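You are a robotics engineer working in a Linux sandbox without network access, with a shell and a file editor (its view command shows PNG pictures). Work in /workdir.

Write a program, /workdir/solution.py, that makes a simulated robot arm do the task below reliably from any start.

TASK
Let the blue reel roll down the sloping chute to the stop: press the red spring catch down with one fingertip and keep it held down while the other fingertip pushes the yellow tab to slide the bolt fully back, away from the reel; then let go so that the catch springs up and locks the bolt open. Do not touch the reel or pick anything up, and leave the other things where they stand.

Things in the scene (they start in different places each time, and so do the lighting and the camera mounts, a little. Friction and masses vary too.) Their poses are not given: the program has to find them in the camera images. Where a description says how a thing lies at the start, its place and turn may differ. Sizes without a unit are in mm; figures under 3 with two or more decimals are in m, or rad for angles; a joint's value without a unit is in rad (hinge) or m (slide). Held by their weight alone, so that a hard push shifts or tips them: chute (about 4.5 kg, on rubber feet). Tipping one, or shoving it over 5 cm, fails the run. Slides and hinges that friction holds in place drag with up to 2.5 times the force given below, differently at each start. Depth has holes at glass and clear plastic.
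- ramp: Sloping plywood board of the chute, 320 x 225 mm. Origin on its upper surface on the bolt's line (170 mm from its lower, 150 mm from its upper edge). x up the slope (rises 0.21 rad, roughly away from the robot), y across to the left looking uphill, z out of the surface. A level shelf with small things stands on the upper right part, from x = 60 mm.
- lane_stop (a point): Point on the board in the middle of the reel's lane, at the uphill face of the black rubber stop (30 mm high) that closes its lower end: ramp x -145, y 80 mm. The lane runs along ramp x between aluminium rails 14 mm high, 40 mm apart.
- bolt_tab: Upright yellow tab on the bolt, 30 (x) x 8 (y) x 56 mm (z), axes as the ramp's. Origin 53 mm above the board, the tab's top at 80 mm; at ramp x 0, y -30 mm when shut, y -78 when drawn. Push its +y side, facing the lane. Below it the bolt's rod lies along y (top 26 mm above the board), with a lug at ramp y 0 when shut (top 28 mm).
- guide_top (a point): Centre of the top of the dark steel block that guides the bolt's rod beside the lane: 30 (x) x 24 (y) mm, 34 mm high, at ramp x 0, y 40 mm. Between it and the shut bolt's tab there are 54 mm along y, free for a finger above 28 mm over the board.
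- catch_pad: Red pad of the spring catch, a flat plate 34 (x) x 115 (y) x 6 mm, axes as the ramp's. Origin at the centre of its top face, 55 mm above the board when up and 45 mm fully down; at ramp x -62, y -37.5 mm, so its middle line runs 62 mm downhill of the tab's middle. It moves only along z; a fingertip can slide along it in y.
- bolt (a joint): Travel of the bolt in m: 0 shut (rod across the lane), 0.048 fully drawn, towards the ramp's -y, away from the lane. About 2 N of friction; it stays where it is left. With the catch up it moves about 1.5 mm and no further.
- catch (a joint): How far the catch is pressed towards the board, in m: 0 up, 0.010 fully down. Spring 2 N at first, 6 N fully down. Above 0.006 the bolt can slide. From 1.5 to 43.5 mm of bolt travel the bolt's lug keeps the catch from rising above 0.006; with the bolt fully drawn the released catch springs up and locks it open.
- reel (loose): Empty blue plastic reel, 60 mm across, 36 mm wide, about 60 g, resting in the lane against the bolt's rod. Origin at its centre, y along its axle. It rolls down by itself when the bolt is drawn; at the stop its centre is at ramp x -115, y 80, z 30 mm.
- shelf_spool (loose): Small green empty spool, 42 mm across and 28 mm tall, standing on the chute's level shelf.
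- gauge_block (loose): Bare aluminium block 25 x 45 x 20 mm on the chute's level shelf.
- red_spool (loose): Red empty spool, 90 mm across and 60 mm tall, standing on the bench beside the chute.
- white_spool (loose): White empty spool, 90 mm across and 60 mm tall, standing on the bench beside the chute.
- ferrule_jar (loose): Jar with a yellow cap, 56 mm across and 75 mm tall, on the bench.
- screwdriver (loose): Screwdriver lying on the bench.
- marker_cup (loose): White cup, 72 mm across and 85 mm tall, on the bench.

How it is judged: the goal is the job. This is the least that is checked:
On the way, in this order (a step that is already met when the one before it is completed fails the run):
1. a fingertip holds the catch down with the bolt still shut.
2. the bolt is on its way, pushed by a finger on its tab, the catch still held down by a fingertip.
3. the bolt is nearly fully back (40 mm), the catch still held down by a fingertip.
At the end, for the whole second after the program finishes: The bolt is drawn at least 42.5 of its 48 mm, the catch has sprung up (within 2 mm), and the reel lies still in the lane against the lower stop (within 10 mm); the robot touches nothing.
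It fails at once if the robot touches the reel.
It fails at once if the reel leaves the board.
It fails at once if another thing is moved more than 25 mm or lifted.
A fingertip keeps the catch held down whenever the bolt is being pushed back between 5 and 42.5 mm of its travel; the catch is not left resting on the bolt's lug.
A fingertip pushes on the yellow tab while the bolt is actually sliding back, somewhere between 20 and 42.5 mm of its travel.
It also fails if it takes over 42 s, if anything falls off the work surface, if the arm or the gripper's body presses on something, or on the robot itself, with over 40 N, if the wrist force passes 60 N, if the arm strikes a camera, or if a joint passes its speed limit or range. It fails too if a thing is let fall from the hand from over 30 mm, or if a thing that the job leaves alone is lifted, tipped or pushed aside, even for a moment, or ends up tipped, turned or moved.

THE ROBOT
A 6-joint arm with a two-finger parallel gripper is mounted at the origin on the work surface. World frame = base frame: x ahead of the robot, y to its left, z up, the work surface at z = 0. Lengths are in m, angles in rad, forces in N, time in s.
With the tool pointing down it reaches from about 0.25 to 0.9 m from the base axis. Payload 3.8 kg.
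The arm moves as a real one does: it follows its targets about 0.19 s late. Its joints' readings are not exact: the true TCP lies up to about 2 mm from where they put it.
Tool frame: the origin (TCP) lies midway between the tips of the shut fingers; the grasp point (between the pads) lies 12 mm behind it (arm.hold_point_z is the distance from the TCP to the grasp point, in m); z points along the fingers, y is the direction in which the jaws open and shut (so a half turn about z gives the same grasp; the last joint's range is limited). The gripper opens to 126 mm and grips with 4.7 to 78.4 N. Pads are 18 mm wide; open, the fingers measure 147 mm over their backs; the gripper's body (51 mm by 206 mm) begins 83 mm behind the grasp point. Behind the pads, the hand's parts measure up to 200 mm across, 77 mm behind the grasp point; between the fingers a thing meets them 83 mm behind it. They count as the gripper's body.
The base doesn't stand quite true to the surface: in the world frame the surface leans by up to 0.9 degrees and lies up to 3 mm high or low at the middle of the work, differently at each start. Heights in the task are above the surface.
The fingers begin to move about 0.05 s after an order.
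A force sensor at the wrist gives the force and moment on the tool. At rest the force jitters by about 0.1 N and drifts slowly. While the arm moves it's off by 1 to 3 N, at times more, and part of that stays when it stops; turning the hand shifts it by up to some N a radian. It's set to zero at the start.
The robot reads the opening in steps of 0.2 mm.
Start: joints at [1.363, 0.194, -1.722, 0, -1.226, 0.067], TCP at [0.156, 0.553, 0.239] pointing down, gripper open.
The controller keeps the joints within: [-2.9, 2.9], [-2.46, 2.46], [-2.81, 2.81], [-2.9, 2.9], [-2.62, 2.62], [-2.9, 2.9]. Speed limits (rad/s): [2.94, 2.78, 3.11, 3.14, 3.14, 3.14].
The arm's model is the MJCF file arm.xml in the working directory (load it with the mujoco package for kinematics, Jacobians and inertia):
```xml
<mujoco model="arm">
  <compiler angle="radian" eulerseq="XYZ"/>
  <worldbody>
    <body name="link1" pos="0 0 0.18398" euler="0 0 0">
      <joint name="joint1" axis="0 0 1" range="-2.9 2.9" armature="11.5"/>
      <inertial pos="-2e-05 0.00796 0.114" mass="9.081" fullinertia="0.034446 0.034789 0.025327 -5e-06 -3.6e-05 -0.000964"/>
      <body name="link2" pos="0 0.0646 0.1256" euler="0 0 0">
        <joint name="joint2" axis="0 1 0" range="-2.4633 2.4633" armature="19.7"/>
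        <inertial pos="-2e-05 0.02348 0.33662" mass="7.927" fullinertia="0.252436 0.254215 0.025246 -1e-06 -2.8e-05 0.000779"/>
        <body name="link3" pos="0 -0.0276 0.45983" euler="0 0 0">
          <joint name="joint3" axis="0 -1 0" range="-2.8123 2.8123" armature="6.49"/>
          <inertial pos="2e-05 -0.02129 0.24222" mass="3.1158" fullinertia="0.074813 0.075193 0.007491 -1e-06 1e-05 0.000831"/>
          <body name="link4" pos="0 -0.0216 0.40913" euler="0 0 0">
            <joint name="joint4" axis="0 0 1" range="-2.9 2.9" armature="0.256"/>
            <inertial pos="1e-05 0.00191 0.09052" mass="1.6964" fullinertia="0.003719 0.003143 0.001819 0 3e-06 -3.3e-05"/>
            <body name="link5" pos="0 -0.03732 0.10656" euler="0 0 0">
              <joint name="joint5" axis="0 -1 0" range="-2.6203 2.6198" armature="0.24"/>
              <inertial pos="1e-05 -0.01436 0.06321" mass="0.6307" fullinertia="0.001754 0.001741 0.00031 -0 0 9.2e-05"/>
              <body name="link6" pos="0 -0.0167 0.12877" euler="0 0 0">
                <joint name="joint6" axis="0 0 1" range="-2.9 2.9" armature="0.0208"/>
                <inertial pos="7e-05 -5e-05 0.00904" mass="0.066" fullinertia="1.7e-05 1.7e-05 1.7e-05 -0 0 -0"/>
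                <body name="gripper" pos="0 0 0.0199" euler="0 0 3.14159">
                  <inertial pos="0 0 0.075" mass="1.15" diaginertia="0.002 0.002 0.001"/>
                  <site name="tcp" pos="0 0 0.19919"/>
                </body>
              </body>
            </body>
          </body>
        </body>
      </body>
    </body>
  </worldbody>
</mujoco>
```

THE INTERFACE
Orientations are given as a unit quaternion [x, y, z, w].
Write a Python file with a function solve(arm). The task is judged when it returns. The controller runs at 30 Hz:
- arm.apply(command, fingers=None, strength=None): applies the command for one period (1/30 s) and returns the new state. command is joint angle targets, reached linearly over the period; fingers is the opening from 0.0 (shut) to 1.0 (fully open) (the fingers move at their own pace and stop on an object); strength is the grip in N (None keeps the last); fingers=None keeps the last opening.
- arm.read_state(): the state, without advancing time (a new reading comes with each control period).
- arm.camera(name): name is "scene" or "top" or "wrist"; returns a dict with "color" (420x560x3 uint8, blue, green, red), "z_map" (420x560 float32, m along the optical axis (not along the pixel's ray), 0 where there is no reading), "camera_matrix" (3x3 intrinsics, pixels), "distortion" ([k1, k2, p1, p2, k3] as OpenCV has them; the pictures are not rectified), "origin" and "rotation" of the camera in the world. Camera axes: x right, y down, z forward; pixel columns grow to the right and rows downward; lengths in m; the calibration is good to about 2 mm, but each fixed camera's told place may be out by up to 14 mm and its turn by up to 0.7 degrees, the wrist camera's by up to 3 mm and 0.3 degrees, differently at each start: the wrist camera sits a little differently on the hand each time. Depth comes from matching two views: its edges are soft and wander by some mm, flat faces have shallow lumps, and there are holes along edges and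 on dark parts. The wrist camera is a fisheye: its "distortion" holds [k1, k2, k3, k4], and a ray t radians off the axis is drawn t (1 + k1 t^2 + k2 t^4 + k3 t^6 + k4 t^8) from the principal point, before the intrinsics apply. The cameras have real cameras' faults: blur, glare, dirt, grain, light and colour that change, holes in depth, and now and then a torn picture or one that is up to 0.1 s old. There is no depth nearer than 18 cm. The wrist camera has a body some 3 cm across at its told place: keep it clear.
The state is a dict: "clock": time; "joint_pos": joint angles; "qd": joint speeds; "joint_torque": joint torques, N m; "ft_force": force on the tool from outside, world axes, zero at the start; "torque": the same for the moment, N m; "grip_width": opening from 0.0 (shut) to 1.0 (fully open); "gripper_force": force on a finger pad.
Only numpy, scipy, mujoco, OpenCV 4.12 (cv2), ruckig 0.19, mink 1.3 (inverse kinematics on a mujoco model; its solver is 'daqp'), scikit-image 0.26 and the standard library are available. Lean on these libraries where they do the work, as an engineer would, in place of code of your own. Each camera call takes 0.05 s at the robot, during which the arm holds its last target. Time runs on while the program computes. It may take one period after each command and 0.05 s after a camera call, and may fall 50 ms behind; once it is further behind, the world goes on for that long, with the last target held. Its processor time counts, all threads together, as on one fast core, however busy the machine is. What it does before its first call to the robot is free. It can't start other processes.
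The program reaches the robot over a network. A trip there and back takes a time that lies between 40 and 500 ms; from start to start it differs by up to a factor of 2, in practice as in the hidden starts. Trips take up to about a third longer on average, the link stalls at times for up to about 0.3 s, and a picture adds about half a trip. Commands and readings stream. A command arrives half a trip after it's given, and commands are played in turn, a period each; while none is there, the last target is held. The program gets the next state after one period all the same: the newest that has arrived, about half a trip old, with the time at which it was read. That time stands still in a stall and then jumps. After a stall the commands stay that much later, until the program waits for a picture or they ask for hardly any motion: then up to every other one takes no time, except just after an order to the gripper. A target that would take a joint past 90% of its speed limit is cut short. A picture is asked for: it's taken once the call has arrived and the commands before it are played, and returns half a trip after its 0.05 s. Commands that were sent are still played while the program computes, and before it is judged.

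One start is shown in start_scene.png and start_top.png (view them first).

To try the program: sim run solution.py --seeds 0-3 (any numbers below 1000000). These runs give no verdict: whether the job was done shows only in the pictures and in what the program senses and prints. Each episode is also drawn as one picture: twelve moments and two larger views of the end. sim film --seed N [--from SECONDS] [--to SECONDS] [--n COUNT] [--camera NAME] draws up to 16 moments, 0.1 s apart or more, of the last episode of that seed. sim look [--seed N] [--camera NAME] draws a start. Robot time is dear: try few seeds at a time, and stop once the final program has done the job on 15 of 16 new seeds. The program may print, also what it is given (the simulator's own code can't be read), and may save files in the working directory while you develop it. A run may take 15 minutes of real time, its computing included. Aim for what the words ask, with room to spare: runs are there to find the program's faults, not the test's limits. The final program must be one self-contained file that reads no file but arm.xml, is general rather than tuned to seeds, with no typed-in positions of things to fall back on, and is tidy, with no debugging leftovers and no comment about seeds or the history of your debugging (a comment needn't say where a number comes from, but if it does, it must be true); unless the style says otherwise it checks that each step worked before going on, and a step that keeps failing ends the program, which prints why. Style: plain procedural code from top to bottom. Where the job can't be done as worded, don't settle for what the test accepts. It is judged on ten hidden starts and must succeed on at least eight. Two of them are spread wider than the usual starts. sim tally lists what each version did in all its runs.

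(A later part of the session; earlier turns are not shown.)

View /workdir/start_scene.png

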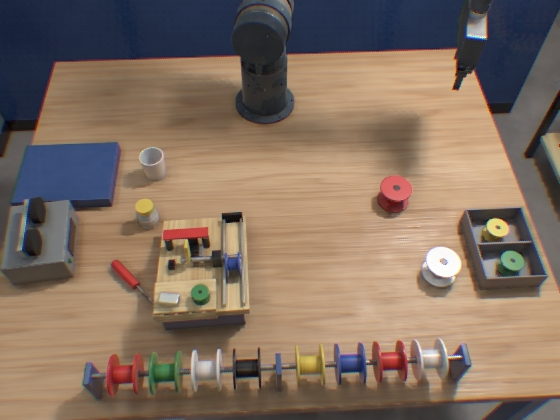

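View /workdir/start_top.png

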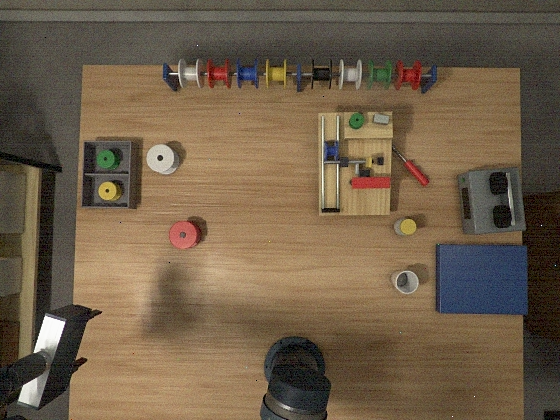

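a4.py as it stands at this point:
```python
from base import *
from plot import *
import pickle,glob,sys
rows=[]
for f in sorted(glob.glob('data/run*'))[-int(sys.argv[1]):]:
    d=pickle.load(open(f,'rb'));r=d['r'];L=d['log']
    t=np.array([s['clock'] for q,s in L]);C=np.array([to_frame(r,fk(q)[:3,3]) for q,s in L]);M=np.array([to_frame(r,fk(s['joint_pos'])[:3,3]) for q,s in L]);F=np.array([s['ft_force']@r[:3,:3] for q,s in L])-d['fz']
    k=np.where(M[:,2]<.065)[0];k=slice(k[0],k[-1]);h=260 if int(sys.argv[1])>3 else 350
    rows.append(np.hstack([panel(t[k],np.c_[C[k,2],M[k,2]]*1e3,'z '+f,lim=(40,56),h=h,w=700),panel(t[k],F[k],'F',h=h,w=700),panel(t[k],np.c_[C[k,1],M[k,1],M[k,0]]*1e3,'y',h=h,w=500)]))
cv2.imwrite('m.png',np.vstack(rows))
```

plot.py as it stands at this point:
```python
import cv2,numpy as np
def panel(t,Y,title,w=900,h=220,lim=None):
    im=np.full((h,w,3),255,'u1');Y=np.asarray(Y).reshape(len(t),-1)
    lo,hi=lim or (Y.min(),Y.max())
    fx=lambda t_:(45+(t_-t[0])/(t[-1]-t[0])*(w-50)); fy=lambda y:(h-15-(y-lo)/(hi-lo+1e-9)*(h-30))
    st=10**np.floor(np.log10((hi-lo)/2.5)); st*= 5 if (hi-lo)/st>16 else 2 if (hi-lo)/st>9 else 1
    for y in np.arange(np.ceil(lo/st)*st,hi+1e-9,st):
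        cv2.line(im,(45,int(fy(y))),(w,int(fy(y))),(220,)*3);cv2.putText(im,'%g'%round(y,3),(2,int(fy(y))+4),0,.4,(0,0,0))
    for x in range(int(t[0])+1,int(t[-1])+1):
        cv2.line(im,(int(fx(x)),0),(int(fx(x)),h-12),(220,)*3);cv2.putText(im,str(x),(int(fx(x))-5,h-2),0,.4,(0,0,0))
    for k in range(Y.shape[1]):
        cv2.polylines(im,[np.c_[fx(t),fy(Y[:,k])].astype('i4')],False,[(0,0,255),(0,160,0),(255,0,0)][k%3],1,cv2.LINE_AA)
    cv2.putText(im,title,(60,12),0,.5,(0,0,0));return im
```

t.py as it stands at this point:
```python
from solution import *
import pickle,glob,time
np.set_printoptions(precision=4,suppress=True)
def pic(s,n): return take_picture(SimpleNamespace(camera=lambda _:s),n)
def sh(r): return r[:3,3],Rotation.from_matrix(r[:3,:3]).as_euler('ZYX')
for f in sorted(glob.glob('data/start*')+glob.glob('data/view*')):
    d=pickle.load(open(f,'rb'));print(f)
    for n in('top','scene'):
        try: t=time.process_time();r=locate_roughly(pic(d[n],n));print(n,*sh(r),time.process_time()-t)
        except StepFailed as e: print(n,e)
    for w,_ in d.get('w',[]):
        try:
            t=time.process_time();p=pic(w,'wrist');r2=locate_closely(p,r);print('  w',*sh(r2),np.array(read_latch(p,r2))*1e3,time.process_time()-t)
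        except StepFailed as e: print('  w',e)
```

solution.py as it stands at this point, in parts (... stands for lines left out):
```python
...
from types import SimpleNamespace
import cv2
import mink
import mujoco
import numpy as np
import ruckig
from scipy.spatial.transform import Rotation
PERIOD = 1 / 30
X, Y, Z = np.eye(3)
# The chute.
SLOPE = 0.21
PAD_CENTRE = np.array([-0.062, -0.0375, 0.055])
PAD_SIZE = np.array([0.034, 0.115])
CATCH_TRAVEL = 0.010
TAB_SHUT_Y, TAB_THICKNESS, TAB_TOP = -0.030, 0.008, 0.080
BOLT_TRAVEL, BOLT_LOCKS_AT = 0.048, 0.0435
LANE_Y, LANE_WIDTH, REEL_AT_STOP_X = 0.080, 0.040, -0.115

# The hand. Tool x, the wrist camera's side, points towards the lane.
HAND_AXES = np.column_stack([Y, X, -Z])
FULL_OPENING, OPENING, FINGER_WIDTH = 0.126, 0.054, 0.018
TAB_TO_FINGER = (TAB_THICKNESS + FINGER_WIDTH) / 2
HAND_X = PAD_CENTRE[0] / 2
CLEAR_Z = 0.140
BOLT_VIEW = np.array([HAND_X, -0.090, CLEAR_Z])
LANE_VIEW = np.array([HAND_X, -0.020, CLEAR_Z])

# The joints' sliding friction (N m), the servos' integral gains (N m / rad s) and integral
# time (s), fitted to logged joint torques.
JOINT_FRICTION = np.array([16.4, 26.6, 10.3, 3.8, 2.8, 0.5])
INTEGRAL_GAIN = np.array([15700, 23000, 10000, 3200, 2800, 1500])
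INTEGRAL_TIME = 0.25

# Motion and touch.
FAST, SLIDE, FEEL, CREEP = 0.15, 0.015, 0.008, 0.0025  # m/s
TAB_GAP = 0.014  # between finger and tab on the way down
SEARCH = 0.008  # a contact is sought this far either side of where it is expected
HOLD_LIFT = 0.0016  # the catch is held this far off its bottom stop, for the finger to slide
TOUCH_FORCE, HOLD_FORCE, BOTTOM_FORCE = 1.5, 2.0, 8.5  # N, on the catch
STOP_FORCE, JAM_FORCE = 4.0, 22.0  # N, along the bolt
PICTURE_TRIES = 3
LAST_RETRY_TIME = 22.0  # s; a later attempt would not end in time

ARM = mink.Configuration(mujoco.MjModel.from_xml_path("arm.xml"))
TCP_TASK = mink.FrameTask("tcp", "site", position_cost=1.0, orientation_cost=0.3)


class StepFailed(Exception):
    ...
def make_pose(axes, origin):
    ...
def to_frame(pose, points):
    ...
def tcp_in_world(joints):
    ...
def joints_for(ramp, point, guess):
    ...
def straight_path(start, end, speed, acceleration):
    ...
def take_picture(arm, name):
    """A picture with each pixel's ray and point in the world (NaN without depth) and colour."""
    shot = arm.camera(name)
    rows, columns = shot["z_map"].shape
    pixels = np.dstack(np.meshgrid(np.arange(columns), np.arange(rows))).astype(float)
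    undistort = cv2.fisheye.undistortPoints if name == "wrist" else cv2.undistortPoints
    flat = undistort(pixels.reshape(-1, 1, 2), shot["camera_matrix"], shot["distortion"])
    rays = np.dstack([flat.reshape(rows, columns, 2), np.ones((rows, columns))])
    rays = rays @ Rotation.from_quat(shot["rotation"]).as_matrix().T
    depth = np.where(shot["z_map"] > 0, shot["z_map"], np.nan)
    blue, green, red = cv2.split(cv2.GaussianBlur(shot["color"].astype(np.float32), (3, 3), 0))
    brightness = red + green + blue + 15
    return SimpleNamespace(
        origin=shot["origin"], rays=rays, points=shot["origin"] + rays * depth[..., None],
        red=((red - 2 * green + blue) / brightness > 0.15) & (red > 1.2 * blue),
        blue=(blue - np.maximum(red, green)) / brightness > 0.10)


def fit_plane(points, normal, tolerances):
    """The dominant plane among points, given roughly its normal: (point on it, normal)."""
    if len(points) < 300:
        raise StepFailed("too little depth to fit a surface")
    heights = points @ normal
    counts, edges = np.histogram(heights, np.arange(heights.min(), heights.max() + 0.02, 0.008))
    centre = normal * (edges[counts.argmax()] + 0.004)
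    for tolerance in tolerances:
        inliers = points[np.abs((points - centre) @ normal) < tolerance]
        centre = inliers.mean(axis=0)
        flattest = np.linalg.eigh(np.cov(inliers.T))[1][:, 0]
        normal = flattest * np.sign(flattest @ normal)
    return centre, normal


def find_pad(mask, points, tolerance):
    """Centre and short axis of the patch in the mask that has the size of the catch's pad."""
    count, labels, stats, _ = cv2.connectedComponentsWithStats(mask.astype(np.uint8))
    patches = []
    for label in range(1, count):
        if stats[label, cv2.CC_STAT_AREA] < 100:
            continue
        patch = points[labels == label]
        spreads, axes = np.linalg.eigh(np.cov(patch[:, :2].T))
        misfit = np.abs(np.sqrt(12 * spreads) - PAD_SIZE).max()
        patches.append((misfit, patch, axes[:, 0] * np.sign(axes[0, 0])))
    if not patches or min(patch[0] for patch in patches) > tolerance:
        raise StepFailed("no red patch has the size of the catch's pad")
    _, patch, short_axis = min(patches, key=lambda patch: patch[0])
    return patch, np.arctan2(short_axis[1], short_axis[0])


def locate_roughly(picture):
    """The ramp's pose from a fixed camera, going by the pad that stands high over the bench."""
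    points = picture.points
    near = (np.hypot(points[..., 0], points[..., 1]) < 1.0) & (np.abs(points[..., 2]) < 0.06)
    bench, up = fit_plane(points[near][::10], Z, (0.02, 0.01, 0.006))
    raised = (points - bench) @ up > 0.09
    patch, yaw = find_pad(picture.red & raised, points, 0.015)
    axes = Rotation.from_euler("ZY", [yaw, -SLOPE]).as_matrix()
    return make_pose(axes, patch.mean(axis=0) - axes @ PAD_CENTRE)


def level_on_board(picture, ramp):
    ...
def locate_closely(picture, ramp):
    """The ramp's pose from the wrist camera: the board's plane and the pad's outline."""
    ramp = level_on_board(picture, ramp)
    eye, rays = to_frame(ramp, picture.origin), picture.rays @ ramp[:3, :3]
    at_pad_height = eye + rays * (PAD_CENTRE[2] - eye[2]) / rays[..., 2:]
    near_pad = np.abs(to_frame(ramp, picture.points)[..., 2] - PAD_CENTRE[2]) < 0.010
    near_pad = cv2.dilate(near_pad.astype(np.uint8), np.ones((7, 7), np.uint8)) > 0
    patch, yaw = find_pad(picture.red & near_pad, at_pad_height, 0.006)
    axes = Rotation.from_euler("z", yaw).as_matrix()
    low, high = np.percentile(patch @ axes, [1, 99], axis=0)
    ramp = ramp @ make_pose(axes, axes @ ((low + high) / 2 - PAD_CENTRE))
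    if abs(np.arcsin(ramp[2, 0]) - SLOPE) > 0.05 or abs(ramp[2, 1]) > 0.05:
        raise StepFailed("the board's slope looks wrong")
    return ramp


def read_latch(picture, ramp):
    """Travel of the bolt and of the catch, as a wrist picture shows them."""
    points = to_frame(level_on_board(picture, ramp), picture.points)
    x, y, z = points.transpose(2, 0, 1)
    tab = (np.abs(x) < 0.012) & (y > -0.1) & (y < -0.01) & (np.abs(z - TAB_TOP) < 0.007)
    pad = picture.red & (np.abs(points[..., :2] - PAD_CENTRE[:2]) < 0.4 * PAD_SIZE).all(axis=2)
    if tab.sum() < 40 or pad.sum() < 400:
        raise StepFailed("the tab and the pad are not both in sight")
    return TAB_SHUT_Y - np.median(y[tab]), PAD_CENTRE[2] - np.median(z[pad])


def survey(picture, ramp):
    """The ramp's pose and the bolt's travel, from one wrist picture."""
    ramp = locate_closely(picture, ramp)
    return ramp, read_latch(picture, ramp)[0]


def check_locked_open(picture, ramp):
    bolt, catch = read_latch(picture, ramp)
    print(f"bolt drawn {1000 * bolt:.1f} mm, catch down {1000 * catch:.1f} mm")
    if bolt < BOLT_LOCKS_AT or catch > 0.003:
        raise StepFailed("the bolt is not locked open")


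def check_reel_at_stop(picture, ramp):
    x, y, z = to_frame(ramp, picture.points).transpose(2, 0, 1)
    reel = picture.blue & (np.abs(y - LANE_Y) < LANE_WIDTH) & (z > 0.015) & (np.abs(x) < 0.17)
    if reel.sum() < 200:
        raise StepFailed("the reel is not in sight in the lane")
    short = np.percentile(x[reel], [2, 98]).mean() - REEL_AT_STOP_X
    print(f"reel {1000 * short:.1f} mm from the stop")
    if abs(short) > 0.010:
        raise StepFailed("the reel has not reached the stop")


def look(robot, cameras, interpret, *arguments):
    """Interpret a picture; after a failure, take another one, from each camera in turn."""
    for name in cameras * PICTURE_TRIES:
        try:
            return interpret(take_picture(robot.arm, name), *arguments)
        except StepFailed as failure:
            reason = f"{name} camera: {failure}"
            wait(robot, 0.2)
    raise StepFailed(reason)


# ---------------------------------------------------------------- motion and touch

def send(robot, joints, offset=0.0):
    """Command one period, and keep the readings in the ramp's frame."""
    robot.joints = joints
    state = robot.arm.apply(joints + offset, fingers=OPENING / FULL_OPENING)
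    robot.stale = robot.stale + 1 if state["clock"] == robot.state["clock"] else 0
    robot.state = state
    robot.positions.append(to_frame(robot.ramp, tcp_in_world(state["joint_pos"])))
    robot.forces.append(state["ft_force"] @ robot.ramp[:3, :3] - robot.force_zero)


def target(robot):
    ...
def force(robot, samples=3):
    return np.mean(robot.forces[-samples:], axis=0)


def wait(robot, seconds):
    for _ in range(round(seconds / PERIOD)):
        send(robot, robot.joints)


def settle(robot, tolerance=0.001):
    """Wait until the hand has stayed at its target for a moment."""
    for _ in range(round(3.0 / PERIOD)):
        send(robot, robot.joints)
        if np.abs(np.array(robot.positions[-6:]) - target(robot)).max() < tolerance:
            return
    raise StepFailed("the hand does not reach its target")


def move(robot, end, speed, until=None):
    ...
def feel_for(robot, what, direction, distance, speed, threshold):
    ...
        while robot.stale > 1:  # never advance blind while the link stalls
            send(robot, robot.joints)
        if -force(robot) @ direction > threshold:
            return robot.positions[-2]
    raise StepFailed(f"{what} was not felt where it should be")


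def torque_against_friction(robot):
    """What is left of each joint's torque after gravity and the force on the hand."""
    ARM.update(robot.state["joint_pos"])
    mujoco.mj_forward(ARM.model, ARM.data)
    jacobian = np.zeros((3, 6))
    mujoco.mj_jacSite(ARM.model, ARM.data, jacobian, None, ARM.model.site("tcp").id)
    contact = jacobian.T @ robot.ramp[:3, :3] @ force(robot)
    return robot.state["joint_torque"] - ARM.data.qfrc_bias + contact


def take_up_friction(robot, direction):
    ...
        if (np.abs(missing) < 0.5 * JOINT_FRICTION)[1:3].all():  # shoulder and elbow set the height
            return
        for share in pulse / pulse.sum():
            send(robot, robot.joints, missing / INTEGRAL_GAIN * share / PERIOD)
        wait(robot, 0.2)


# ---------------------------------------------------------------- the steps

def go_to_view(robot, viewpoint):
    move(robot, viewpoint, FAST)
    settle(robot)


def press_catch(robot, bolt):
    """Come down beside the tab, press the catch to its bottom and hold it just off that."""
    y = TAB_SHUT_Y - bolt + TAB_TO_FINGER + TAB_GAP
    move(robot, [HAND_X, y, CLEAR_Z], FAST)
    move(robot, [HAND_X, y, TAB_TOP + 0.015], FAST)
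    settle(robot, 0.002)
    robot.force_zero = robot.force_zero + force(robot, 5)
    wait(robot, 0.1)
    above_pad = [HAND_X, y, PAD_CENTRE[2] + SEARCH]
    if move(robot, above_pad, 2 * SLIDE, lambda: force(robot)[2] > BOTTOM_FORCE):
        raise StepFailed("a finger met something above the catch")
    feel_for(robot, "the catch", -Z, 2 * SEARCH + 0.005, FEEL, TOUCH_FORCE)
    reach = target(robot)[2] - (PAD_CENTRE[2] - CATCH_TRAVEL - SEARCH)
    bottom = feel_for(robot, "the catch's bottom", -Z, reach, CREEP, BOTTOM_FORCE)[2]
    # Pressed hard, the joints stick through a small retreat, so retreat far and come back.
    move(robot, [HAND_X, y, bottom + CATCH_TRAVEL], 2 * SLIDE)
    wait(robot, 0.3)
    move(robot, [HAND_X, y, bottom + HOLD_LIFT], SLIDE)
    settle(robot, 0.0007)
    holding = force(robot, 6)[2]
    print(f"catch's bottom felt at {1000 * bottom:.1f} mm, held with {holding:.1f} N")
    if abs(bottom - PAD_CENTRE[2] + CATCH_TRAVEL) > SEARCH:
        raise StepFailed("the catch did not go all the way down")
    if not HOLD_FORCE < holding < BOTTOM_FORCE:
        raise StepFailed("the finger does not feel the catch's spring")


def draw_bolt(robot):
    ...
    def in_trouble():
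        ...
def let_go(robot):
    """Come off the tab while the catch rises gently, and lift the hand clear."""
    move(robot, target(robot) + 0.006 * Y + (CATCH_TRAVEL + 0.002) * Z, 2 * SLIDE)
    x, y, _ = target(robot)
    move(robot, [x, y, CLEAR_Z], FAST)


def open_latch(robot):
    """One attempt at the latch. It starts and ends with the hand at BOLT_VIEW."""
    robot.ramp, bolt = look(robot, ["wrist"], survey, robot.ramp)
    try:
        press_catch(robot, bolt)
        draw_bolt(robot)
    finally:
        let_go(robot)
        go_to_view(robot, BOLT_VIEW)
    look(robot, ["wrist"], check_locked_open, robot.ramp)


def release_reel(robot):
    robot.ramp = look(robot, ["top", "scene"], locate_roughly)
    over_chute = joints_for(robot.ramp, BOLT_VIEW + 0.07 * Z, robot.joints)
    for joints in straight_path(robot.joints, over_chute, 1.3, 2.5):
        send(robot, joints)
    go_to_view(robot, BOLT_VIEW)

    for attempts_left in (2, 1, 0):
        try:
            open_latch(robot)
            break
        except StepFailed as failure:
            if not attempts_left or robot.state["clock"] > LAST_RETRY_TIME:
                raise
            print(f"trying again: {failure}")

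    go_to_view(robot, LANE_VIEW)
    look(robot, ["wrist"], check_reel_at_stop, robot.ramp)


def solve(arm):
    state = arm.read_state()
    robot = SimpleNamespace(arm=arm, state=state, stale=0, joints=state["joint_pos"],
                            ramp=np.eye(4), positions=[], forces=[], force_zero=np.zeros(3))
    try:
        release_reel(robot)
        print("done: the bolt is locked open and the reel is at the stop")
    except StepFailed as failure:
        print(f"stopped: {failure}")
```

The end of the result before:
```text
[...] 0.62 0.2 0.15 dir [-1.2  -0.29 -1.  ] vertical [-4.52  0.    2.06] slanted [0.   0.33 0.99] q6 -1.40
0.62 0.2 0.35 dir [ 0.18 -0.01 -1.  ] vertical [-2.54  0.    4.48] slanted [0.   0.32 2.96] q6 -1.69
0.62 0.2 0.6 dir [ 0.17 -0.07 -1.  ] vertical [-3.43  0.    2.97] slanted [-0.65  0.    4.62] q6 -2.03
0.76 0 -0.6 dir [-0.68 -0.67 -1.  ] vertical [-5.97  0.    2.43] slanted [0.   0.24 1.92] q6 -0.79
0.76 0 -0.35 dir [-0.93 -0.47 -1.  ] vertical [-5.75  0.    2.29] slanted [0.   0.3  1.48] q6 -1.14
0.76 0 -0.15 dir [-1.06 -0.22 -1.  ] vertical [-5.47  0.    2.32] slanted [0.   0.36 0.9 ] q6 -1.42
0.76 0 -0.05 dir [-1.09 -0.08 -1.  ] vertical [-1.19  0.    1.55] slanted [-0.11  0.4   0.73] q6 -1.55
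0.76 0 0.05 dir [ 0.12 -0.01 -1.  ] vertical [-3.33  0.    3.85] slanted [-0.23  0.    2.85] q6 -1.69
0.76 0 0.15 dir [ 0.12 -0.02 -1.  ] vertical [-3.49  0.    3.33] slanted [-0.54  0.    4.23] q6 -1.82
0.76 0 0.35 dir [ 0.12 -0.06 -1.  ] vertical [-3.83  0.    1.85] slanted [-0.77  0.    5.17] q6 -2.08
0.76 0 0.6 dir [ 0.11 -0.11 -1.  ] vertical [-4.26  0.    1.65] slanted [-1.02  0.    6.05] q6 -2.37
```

```bash
cd /workdir; python3 - <<'E'
s=open('solution.py').read()
def between(a,b,new):
    global s
    i=s.index(a);j=s.index(b,i);s=s[:i]+new+s[j:]
between("# The joints' sliding","# Motion and touch.",'')
between("def torque_against_friction(","# ---------------------------------------------------------------- the steps",'')
s=s.replace("def send(robot, joints, offset=0.0)","def send(robot, joints)").replace("joints + offset","joints")
s=s.replace("0.126, 0.054, 0.018","0.126, 0.060, 0.018")
between("FAST, SLIDE","TOUCH_FORCE,",'''FAST, BRISK, SLIDE = 0.15, 0.03, 0.018  # m/s
FEEL_PAD, FEEL_BOTTOM, FEEL_STOP = 0.008, 0.0025, 0.004  # m/s
TAB_GAP = 0.011  # between finger and tab when the catch is down
SEARCH = 0.008  # a contact is sought this far either side of where it is expected
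HOLD_LIFT = 0.0016  # the catch is held this far off its bottom stop, for the finger to slide
PRESS_DROP = 0.013  # height of the slanted press, which starts clear of the pad
''')
between("def press_catch(","def open_latch(",'''def press_stroke(robot, point):
    """A slanted stroke down that turns shoulder and elbow the way the slide from `point` will.

    Under load a joint that reverses sticks until its target is some mm ahead. After an
    upright press, one of these two joints would reverse as the slide begins, and that
    would drive the finger into the catch's bottom stop.
    """
    here = joints_for(robot.ramp, point, robot.joints)
    along_x, along_y, down, slide = (
        (joints_for(robot.ramp, point + step, here) - here)[1:3] / np.linalg.norm(step)
        for step in (0.01 * X, 0.01 * Y, -0.01 * Z, -(TAB_GAP + BOLT_TRAVEL) * Y))
    sense = np.sign(slide[0])
    outward = np.array([along_x[0], along_y[0]]) / np.hypot(along_x[0], along_y[0])
    least_rate = 0.3  # rad for each m of height
    slant = np.max((least_rate - sense * down) / (outward @ [along_x, along_y]))
    return PRESS_DROP * np.append(sense * slant * outward, -1.0)


def find_catch_bottom(robot, x, y):
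    """Come down at x, y and press the catch to its bottom stop. Returns the TCP's height there."""
    expected = PAD_CENTRE[2] - CATCH_TRAVEL
    move(robot, [x, y, CLEAR_Z], FAST)
    move(robot, [x, y, TAB_TOP + 0.015], FAST)
    settle(robot, 0.002)
    robot.force_zero = robot.force_zero + force(robot, 5)
    wait(robot, 0.1)
    if move(robot, [x, y, PAD_CENTRE[2] + SEARCH], BRISK, lambda: force(robot)[2] > BOTTOM_FORCE):
        raise StepFailed("a finger met something above the catch")
    feel_for(robot, "the catch", -Z, 2 * SEARCH + 0.005, FEEL_PAD, TOUCH_FORCE)
    reach = target(robot)[2] - (expected - SEARCH)
    bottom = feel_for(robot, "the catch's bottom", -Z, reach, FEEL_BOTTOM, BOTTOM_FORCE)[2]
    if bottom > expected + SEARCH:
        raise StepFailed("the catch does not go down")
    return bottom


def press_catch(robot, bolt):
    """Hold the catch just off its bottom stop, with the other finger beside the tab."""
    y = TAB_SHUT_Y - bolt + TAB_TO_FINGER + TAB_GAP
    stroke = press_stroke(robot, np.array([HAND_X, y, PAD_CENTRE[2]]))
    start_x, start_y = HAND_X - 0.6 * stroke[0], y - stroke[1]
    hold_z = find_catch_bottom(robot, start_x, start_y) + HOLD_LIFT
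    move(robot, [start_x, start_y, hold_z + PRESS_DROP], BRISK)
    wait(robot, 0.3)
    move(robot, target(robot) + stroke, 0.012)
    wait(robot, 0.5)
    too_high, holding = robot.positions[-1][2] - hold_z, force(robot, 5)[2]
    print(f"catch held {1000 * (HOLD_LIFT + too_high):.1f} mm off its bottom with {holding:.1f} N")
    if too_high > HEIGHT_SLACK or not HOLD_FORCE < holding < BOTTOM_FORCE:
        raise StepFailed("the catch is not held down as it should be")


def draw_bolt(robot):
    """Slide along the pad, pushing the tab, until the bolt's end stop is felt."""
    x, _, z = target(robot)
    drawn_y = TAB_SHUT_Y - BOLT_TRAVEL + TAB_TO_FINGER

    def in_trouble():
        return force(robot)[1] > JAM_FORCE or robot.positions[-1][2] > z + HEIGHT_SLACK

    if move(robot, [x, drawn_y + SEARCH, z], SLIDE, in_trouble):
        raise StepFailed("the bolt jammed or the finger rose off the catch")
    drag = np.median(robot.forces[-20:], axis=0)[1]
    end = feel_for(robot, "the bolt's stop", -Y, 2 * SEARCH, FEEL_STOP, drag + STOP_FORCE)
    print(f"bolt drawn against {drag:.1f} N, stop felt {1000 * (drawn_y - end[1]):+.1f} mm on")


def let_go(robot):
    """Back off the tab, let the catch rise gently and lift the hand clear."""
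    move(robot, target(robot) + 0.008 * Y + 0.002 * Z, BRISK)
    move(robot, target(robot) + 0.002 * Y + CATCH_TRAVEL * Z, BRISK)
    x, y, _ = target(robot)
    move(robot, [x, y, CLEAR_Z], FAST)


''')
s=s.replace("PRESS_DROP = ","HEIGHT_SLACK = 0.002  # held this much higher, the catch would be about to block the bolt\nPRESS_DROP = ")
open('solution.py','w').write(s)
E
cat solution.py tail.py > dev.py; sim run dev.py --seeds 1-4; python3 a4.py 4
```

View /workdir/m.png

```text
seed 1: ran (26.49 s)
  peaks (forces smoothed over 0.04 s; joint_speed as a share of its limit): {'wrist_N': 16.83, 'joint_speed': 0.41}
  printed:
    catch held 1.4 mm off its bottom with 4.5 N
    bolt drawn against 7.6 N, stop felt -1.1 mm on
    bolt drawn 46.2 mm, catch down 0.1 mm
    reel -0.5 mm from the stop
    done: the bolt is locked open and the reel is at the stop
    data/run_1799217875_109.pkl
seed 2: ran (25.59 s, 0.06 s of it while the program computed)
  peaks (forces smoothed over 0.04 s; joint_speed as a share of its limit): {'wrist_N': 16.46, 'joint_speed': 0.44}
  printed:
    catch held 1.8 mm off its bottom with 4.2 N
    bolt drawn against 6.9 N, stop felt -1.9 mm on
    bolt drawn 45.9 mm, catch down 0.1 mm
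    reel 4.3 mm from the stop
    done: the bolt is locked open and the reel is at the stop
    data/run_1799217873_033.pkl
seed 3: ran (26.84 s)
  peaks (forces smoothed over 0.04 s; joint_speed as a share of its limit): {'wrist_N': 18.05, 'joint_speed': 0.41}
  printed:
    catch held 1.4 mm off its bottom with 4.5 N
    bolt drawn against 7.3 N, stop felt -0.1 mm on
    bolt drawn 46.0 mm, catch down 0.1 mm
    reel -0.9 mm from the stop
    done: the bolt is locked open and the reel is at the stop
    data/run_1799217873_010.pkl
seed 4: ran (27.17 s)
  peaks (forces smoothed over 0.04 s; joint_speed as a share of its limit): {'wrist_N': 19.83, 'joint_speed': 0.44}
  printed:
    catch held 1.8 mm off its bottom with 4.7 N
    bolt drawn against 8.1 N, stop felt +1.2 mm on
    bolt drawn 46.7 mm, catch down 0.2 mm
    reel -2.5 mm from the stop
    done: the bolt is locked open and the reel is at the stop
    data/run_1799217874_077.pkl
seed 1 drawn, picture: /workdir/pics/film_19_1.png
seed 2 drawn, picture: /workdir/pics/film_19_2.png
seed 3 drawn, picture: /workdir/pics/film_19_3.png
seed 4 drawn, picture: /workdir/pics/film_19_4.png
4 run
```

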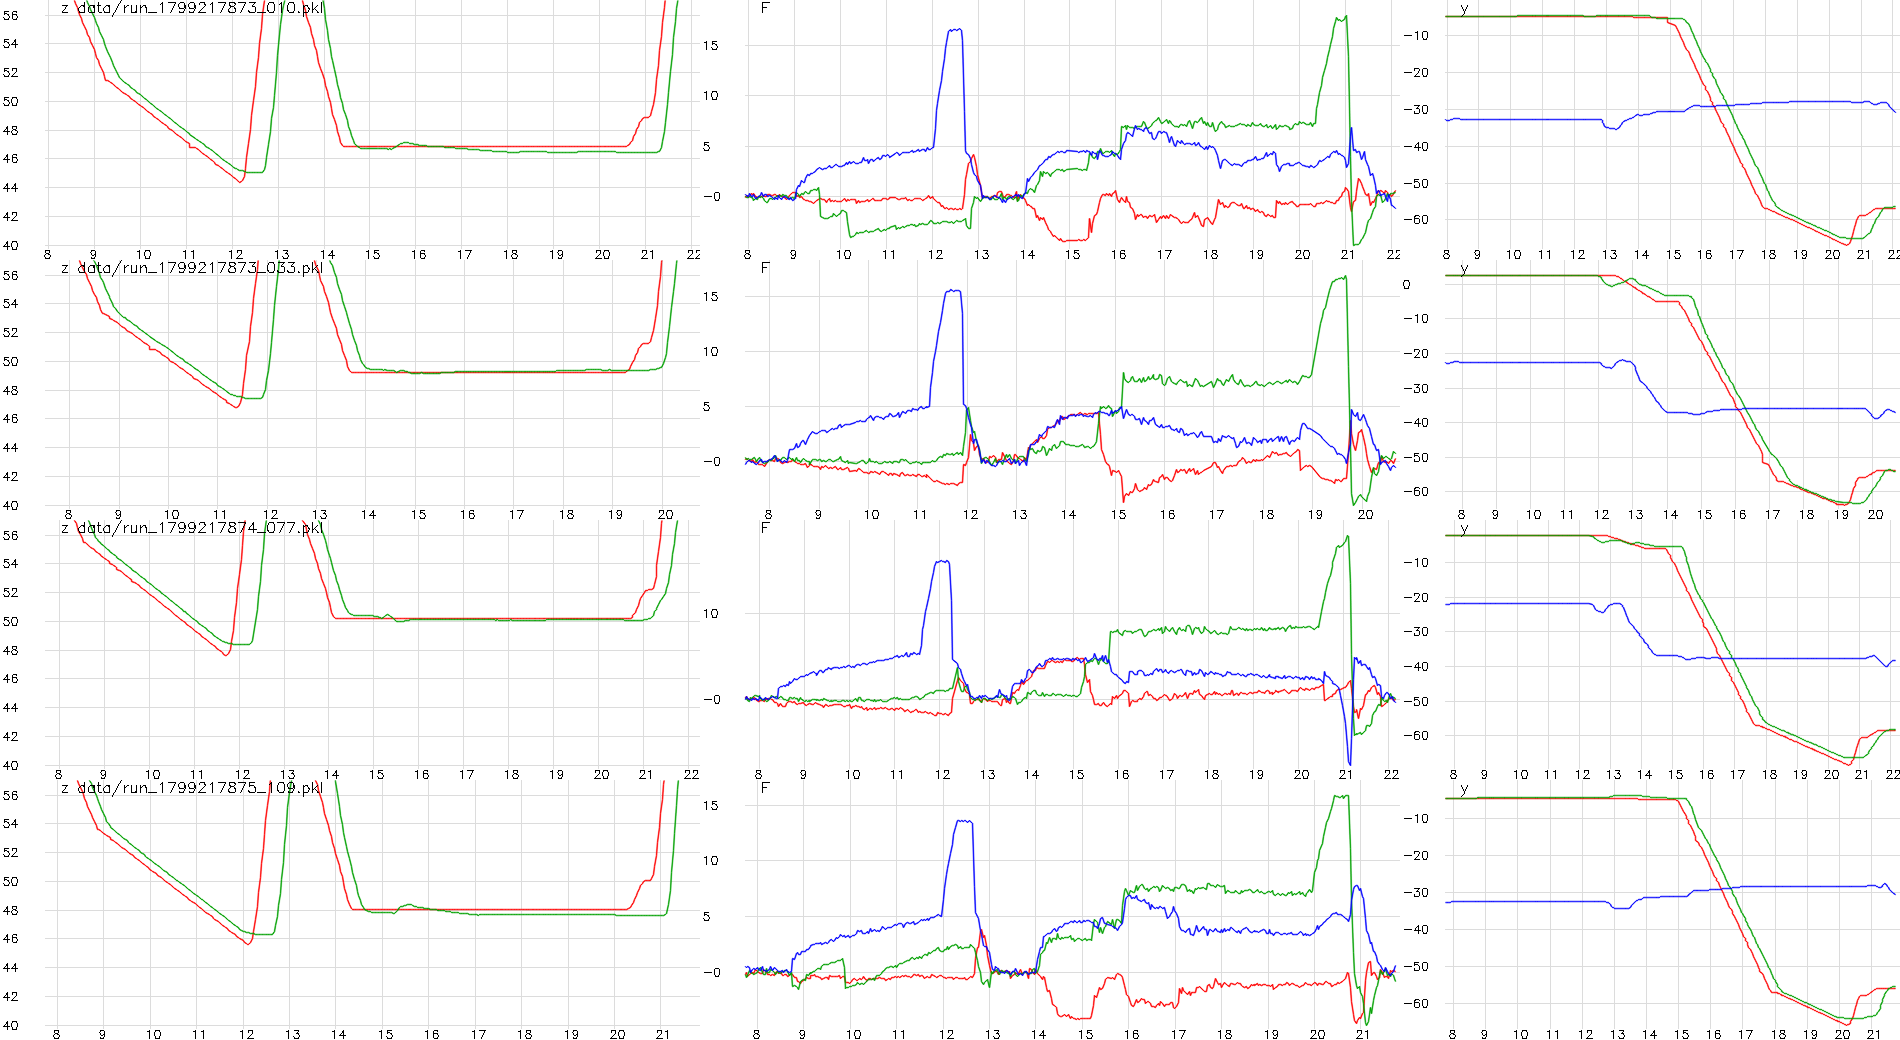

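```bash
cd /workdir; cat > a10.py <<'E'
from solution import *
from plot import *
import pickle,glob,sys
rows=[]
def pic(s,n): return take_picture(SimpleNamespace(camera=lambda _:s),n)
ims=[]
for f in sorted(glob.glob('data/run*'))[-int(sys.argv[1]):]:
    d=pickle.load(open(f,'rb'));r=d['r'];L=d['log']
    t=np.array([s['clock'] for q,s in L]);M=np.array([to_frame(r,tcp_in_world(s['joint_pos'])) for q,s in L]);F=np.array([s['ft_force']@r[:3,:3] for q,s in L]);T=np.array([s['torque']@r[:3,:3] for q,s in L])
    k=np.where(M[:,2]<.07)[0];i=k[0];F-=F[i-10:i].mean(0);T-=T[i-10:i].mean(0);k=np.arange(k[0],k[-1])
    pre=k[(M[k,1]>-.012)&(np.linalg.norm(F[k],axis=1)<9)]
    c=np.linalg.lstsq(F[pre][:,[0,2]],T[pre,1],rcond=None)[0];print(f,c)
    FB=(c[0]*F[:,0]+c[1]*F[:,2]-T[:,1])/.064
    rows.append(panel(t[k],np.c_[F[k,2]-FB[k],FB[k]],'catch finger z (red), tab finger z (green)',lim=(-5,10),h=300,w=700))
    w=[s for n,s in d['shots'] if n=='wrist']
    rows[-1]=np.hstack([rows[-1]]+[x['color'][:300,60:500] for x in w[:3]])
cv2.imwrite('m.png',np.vstack(rows))
E
python3 a10.py 4; sim film --seed 2 --from 11 --to 22 --n 12
```

View /workdir/m.png

View /workdir/pics/film_19_2.png

```text
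data/run_1799217873_010.pkl [-0.2037125   0.03054277]
data/run_1799217873_033.pkl [-0.21095187  0.03069882]
data/run_1799217874_077.pkl [-0.21128457  0.02444035]
data/run_1799217875_109.pkl [-0.20505191  0.0553746 ]
picture: /workdir/pics/part_0_2.png
```

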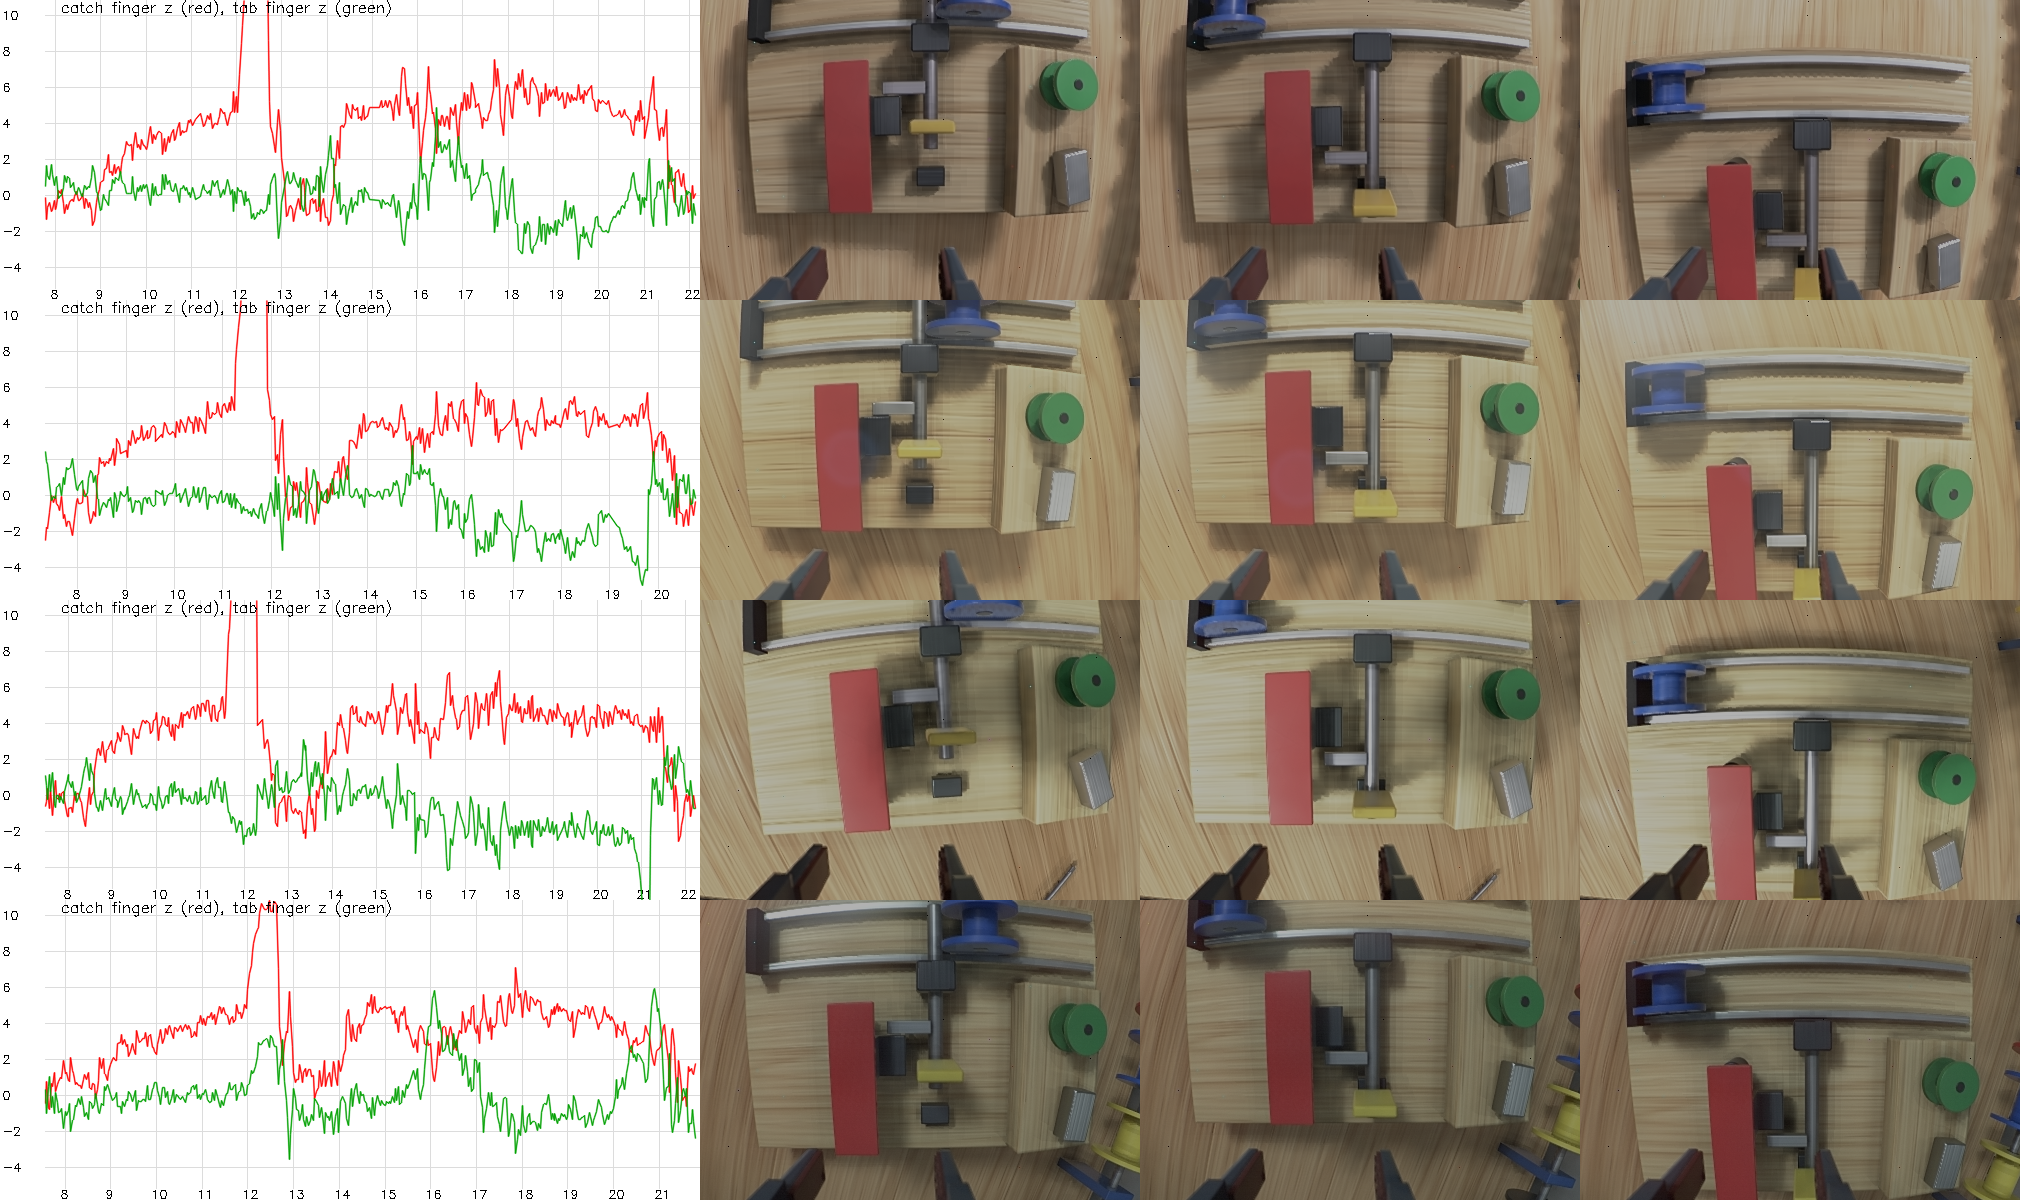

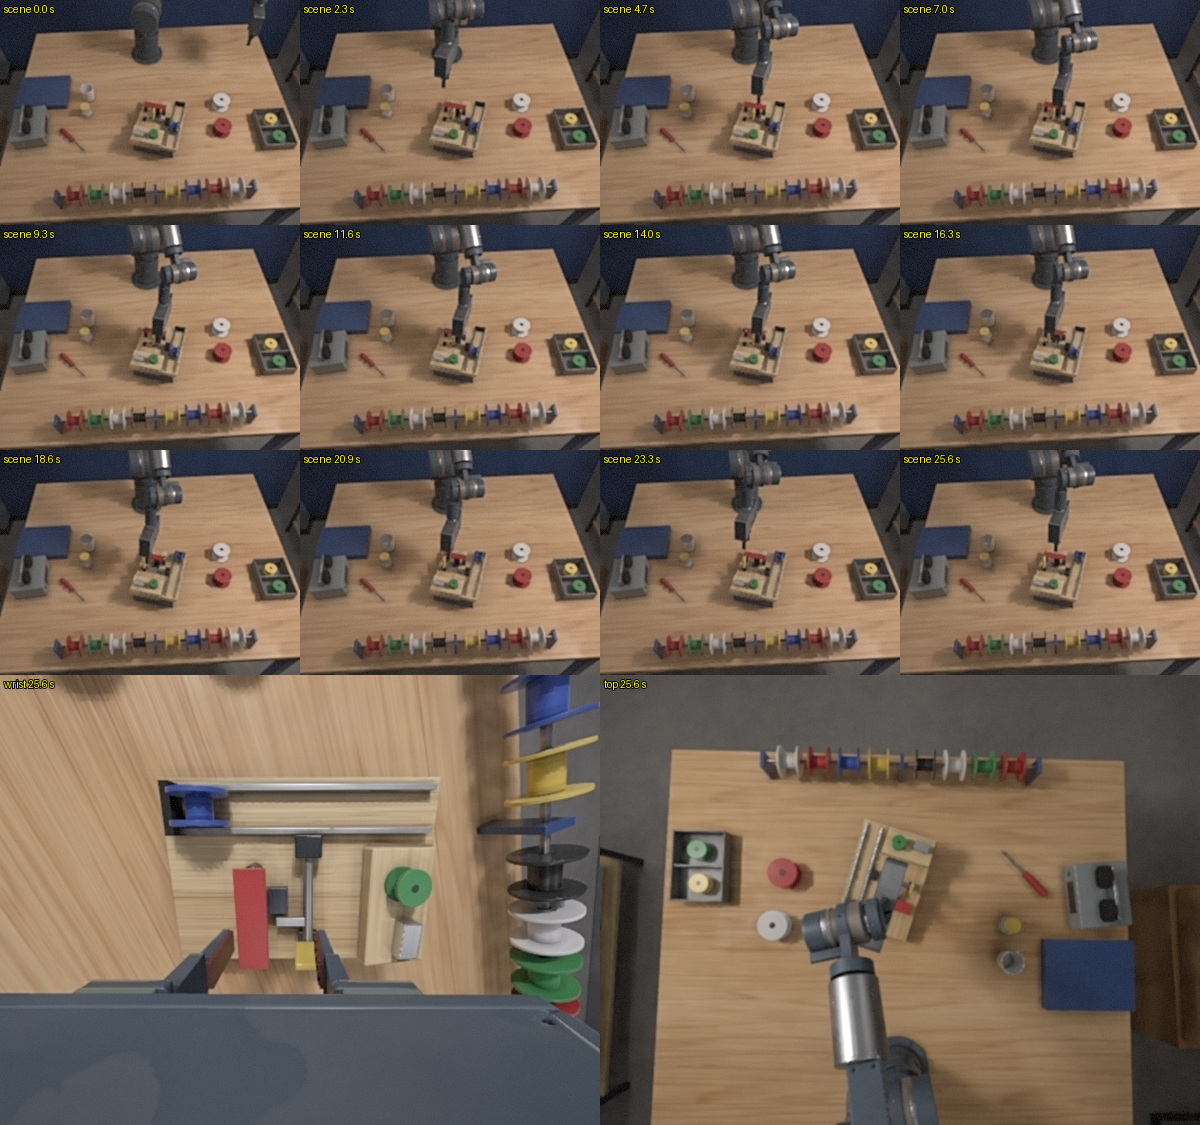

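```bash
cd /workdir; python3 - <<'E'
s=open('solution.py').read()
def between(a,b,new):
    global s
    i=s.index(a);j=s.index(b,i);s=s[:i]+new+s[j:]
def rep(a,b):
    global s
    assert a in s,a
    s=s.replace(a,b)
between("BOLT_VIEW =","\n# Motion and touch","VIEWPOINT = np.array([HAND_X, -0.055, CLEAR_Z])  # with open jaws, shows pad, tab and lane\n")
rep("FULL_OPENING, OPENING,","FULL_OPENING, WORK_OPENING,")
rep("LAST_RETRY_TIME = 22.0","LAST_RETRY_TIME = 19.0")
rep("LANE_Y, LANE_WIDTH, REEL_AT_STOP_X = 0.080, 0.040, -0.115","LANE_Y, LANE_WIDTH = 0.080, 0.040\nREEL_DIAMETER, REEL_AT_STOP_X = 0.060, -0.115")
rep("(NaN without depth) and colour","(NaN without depth) and redness")
between("    brightness = red","def fit_plane",'''    redness = (red - 2 * green + blue) / (red + green + blue + 15) * (red > blue)
    return SimpleNamespace(origin=shot["origin"], rays=rays, redness=redness,
                           points=shot["origin"] + rays * depth[..., None])


''')
between("def find_pad(","def locate_roughly",'''def find_pad(redness, points, tolerance):
    """Points and yaw of the red patch that best matches the pad's size, in any lighting."""
    patches = []
    for threshold in (0.05, 0.09, 0.14, 0.20, 0.28):
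        mask = (redness > threshold).astype(np.uint8)
        _, labels, stats, _ = cv2.connectedComponentsWithStats(mask, connectivity=4)
        for label in np.flatnonzero(stats[1:, cv2.CC_STAT_AREA] > 100) + 1:
            patch = points[labels == label]
            spreads, axes = np.linalg.eigh(np.cov(patch[:, :2].T))
            misfit = np.abs(np.sqrt(12 * np.abs(spreads)) - PAD_SIZE).max()
            if misfit < tolerance:
                patches.append((misfit, patch, np.arctan(axes[1, 0] / axes[0, 0])))
    if not patches:
        raise StepFailed("no red patch has the size of the catch's pad")
    return min(patches, key=lambda entry: entry[0])[1:]


''')
rep("picture.red & raised","picture.redness * raised")
rep("picture.red & near_pad","picture.redness * near_pad")
rep("np.abs(z - TAB_TOP) < 0.007","np.abs(z - TAB_TOP) < 0.004")
rep("pad = picture.red & (np.abs","pad = (np.abs")
between("def check_locked_open","def look(",'''def check_locked_open(picture, ramp):
    bolt, catch = read_latch(picture, ramp)
    print(f"bolt drawn {1000 * bolt:.1f} mm, catch down {1000 * catch:.1f} mm")
    if bolt < BOLT_LOCKS_AT or catch > 0.002:
        raise StepFailed("the bolt is not locked open")


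def check_reel_at_stop(picture, ramp):
    x, y, z = to_frame(ramp, picture.points).transpose(2, 0, 1)
    in_lane = (np.abs(y - LANE_Y) < 0.6 * LANE_WIDTH) & (np.abs(x) < 0.15)
    reel_top = in_lane & (np.abs(z - REEL_DIAMETER) < 0.010)
    if reel_top.sum() < 40:
        raise StepFailed("the reel is not in sight in the lane")
    short = np.median(x[reel_top]) - REEL_AT_STOP_X
    print(f"reel {1000 * short:.1f} mm from the stop")
    if abs(short) > 0.010:
        raise StepFailed("the reel has not reached the stop")


''')
rep("fingers=OPENING / FULL_OPENING","fingers=robot.opening / FULL_OPENING")
rep("@ robot.ramp[:3, :3] - robot.force_zero)","@ robot.ramp[:3, :3])")
rep("return np.mean(robot.forces[-samples:], axis=0)","return np.mean(robot.forces[-samples:], axis=0) - robot.force_zero")
rep("drag = np.median(robot.forces[-20:], axis=0)[1]","drag = force(robot, 15)[1]")
between("def settle(","def move(",'''def settle(robot, tolerance):
    """Wait until hand and jaws have stayed at their targets; tolerance may be one per axis."""
    for _ in range(round(2.5 / PERIOD)):
        send(robot, robot.joints)
        jaws_there = abs(robot.state["grip_width"] * FULL_OPENING - robot.opening) < 0.002
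        if jaws_there and (np.abs(robot.positions[-6:] - target(robot)) < tolerance).all():
            return
    raise StepFailed("the hand does not reach its target")


''')
between("def go_to_view(","def press_stroke",'''def go_to_viewpoint(robot):
    robot.opening = FULL_OPENING
    move(robot, VIEWPOINT, FAST)
    settle(robot, 0.0015)


''')
rep("    move(robot, [x, y, CLEAR_Z], FAST)\n    move(robot, [x, y, TAB_TOP","    robot.opening = WORK_OPENING\n    move(robot, [x, y, CLEAR_Z], FAST)\n    move(robot, [x, y, TAB_TOP")
rep("force(robot, 5)\n    wait(robot, 0.1)\n","force(robot, 5)\n")
between("    move(robot, target(robot) + stroke","def draw_bolt",'''    move(robot, target(robot) + stroke, PRESS)
    settle(robot, [SEARCH, SEARCH, HEIGHT_SLACK / 2])
    holding = force(robot)[2]
    print(f"catch held down with {holding:.1f} N")
    if not HOLD_FORCE < holding < BOTTOM_FORCE:
        raise StepFailed("the finger does not feel the catch's spring")


''')
rep("FAST, BRISK, SLIDE = 0.15, 0.03, 0.018","FAST, BRISK, SLIDE, PRESS = 0.15, 0.03, 0.018, 0.012")
rep("go_to_view(robot, BOLT_VIEW)","go_to_viewpoint(robot)")
rep("    go_to_view(robot, LANE_VIEW)\n","")
rep("BOLT_VIEW","VIEWPOINT")
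rep('''                            ramp=np.eye(4), positions=[], forces=[], force_zero=np.zeros(3))''','''                            opening=FULL_OPENING, ramp=np.eye(4), positions=[], forces=[],
                            force_zero=np.zeros(3))''')
open('solution.py','w').write(s)
E
cat > t.py <<'E'
from solution import *
import pickle,glob,time,sys
np.set_printoptions(precision=1,suppress=True)
def pic(s,n): return take_picture(SimpleNamespace(camera=lambda _:s),n)
def rel(a,b): 
    T=np.linalg.inv(a)@b;return ((T@np.r_[PAD_CENTRE,1])[:3]-PAD_CENTRE)*1e3,Rotation.from_matrix(T[:3,:3]).as_euler('ZYX',degrees=True)
for f in sorted(glob.glob('data/start*')+glob.glob('data/view*')):
    d=pickle.load(open(f,'rb'))
    try: print(f,*rel(locate_roughly(pic(d['top'],'top')),locate_roughly(pic(d['scene'],'scene'))))
    except StepFailed as e: print(e)
for f in sorted(glob.glob('data/run*'))[-int(sys.argv[1]):]:
    d=pickle.load(open(f,'rb'));print(f);r=d['r']
    for n,s in d['shots']:
        t=time.process_time();p=pic(s,n)
        try:
            if n!='wrist': print(' ',n,*rel(r,locate_roughly(p)),'%.3f'%(time.process_time()-t));continue
            r2,b=survey(p,r);print('  wrist',*rel(r,r2),'%.1f %.3f'%(b*1e3,time.process_time()-t))
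            check_reel_at_stop(p,r)
        except StepFailed as e: print('    ',e)
E
python3 t.py 4
```

```text
data/start_1799217113167.pkl [ 67.4 111.4 -43.1] [-44.   -3.4  -8.5]
data/start_1799217113270.pkl [  7.6 -19.6  -6.1] [ 0.8 -0.   0.2]
data/start_1799217113749.pkl [-18.3  -1.9  13.8] [ 0.1 -0.   0. ]
data/view_1799217210500.pkl [ 0.2 -8.3 13. ] [-0.3 -0.  -0.1]
data/view_1799217210662.pkl [ 3.9 -4.4 23.8] [ 2.2 -0.   0.5]
data/view_1799217210703.pkl [ -3.6   6.5 -14. ] [ 1.3 -0.   0.3]
data/run_1799217873_010.pkl
  top [ 1.1 -6.7  2.2] [-1.3  0.8 -0.6] 0.048
  wrist [ 0.  -0.1  0. ] [ 0.1 -0.  -0. ] -1.0 0.068
reel 149.2 mm from the stop
     the reel has not reached the stop
  wrist [-0.1  0.  -0. ] [-0.2 -0.  -0. ] 45.9 0.064
reel 1.9 mm from the stop
  wrist [-0.4  1.2  0.1] [-0.2 -0.  -0.1] 46.4 0.060
reel 1.6 mm from the stop
data/run_1799217873_033.pkl
  top [9.8 9.1 6.3] [-0.4  0.2 -0.9] 0.054
  wrist [ 0.2 -0.1 -0. ] [ 0.1 -0.  -0. ] -1.0 0.064
reel 148.1 mm from the stop
     the reel has not reached the stop
  wrist [ 0.2 -0.3  0. ] [ 0.1  0.  -0. ] 46.1 0.069
reel 1.8 mm from the stop
  wrist [-0.4  0.4 -0. ] [-0.1 -0.  -0. ] 45.3 0.064
reel 1.3 mm from the stop
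data/run_1799217874_077.pkl
  top [-11.8   1.5 -12.9] [-2.9 -0.4 -0.2] 0.053
  wrist [-0.2 -0.2  0. ] [-0.2  0.  -0. ] -0.5 0.068
reel 145.8 mm from the stop
     the reel has not reached the stop
  wrist [-0.1 -0.1 -0. ] [-0.2 -0.  -0. ] 46.7 0.062
reel 1.6 mm from the stop
  wrist [-0.2  0.7  0.1] [-0.6  0.  -0. ] 46.0 0.060
reel 2.2 mm from the stop
data/run_1799217875_109.pkl
  top [-3.1 22.6 -5.5] [-0.2 -0.7 -0.2] 0.053
  wrist [ 0.1 -0.3 -0. ] [-0.1  0.  -0. ] -1.2 0.062
reel 148.7 mm from the stop
     the reel has not reached the stop
  wrist [ 0.3 -0.3 -0. ] [ 0.1  0.  -0. ] 46.3 0.055
reel 2.4 mm from the stop
  wrist [0.5 0.8 0. ] [-0.4  0.  -0. ] 46.3 0.054
reel 3.0 mm from the stop
```

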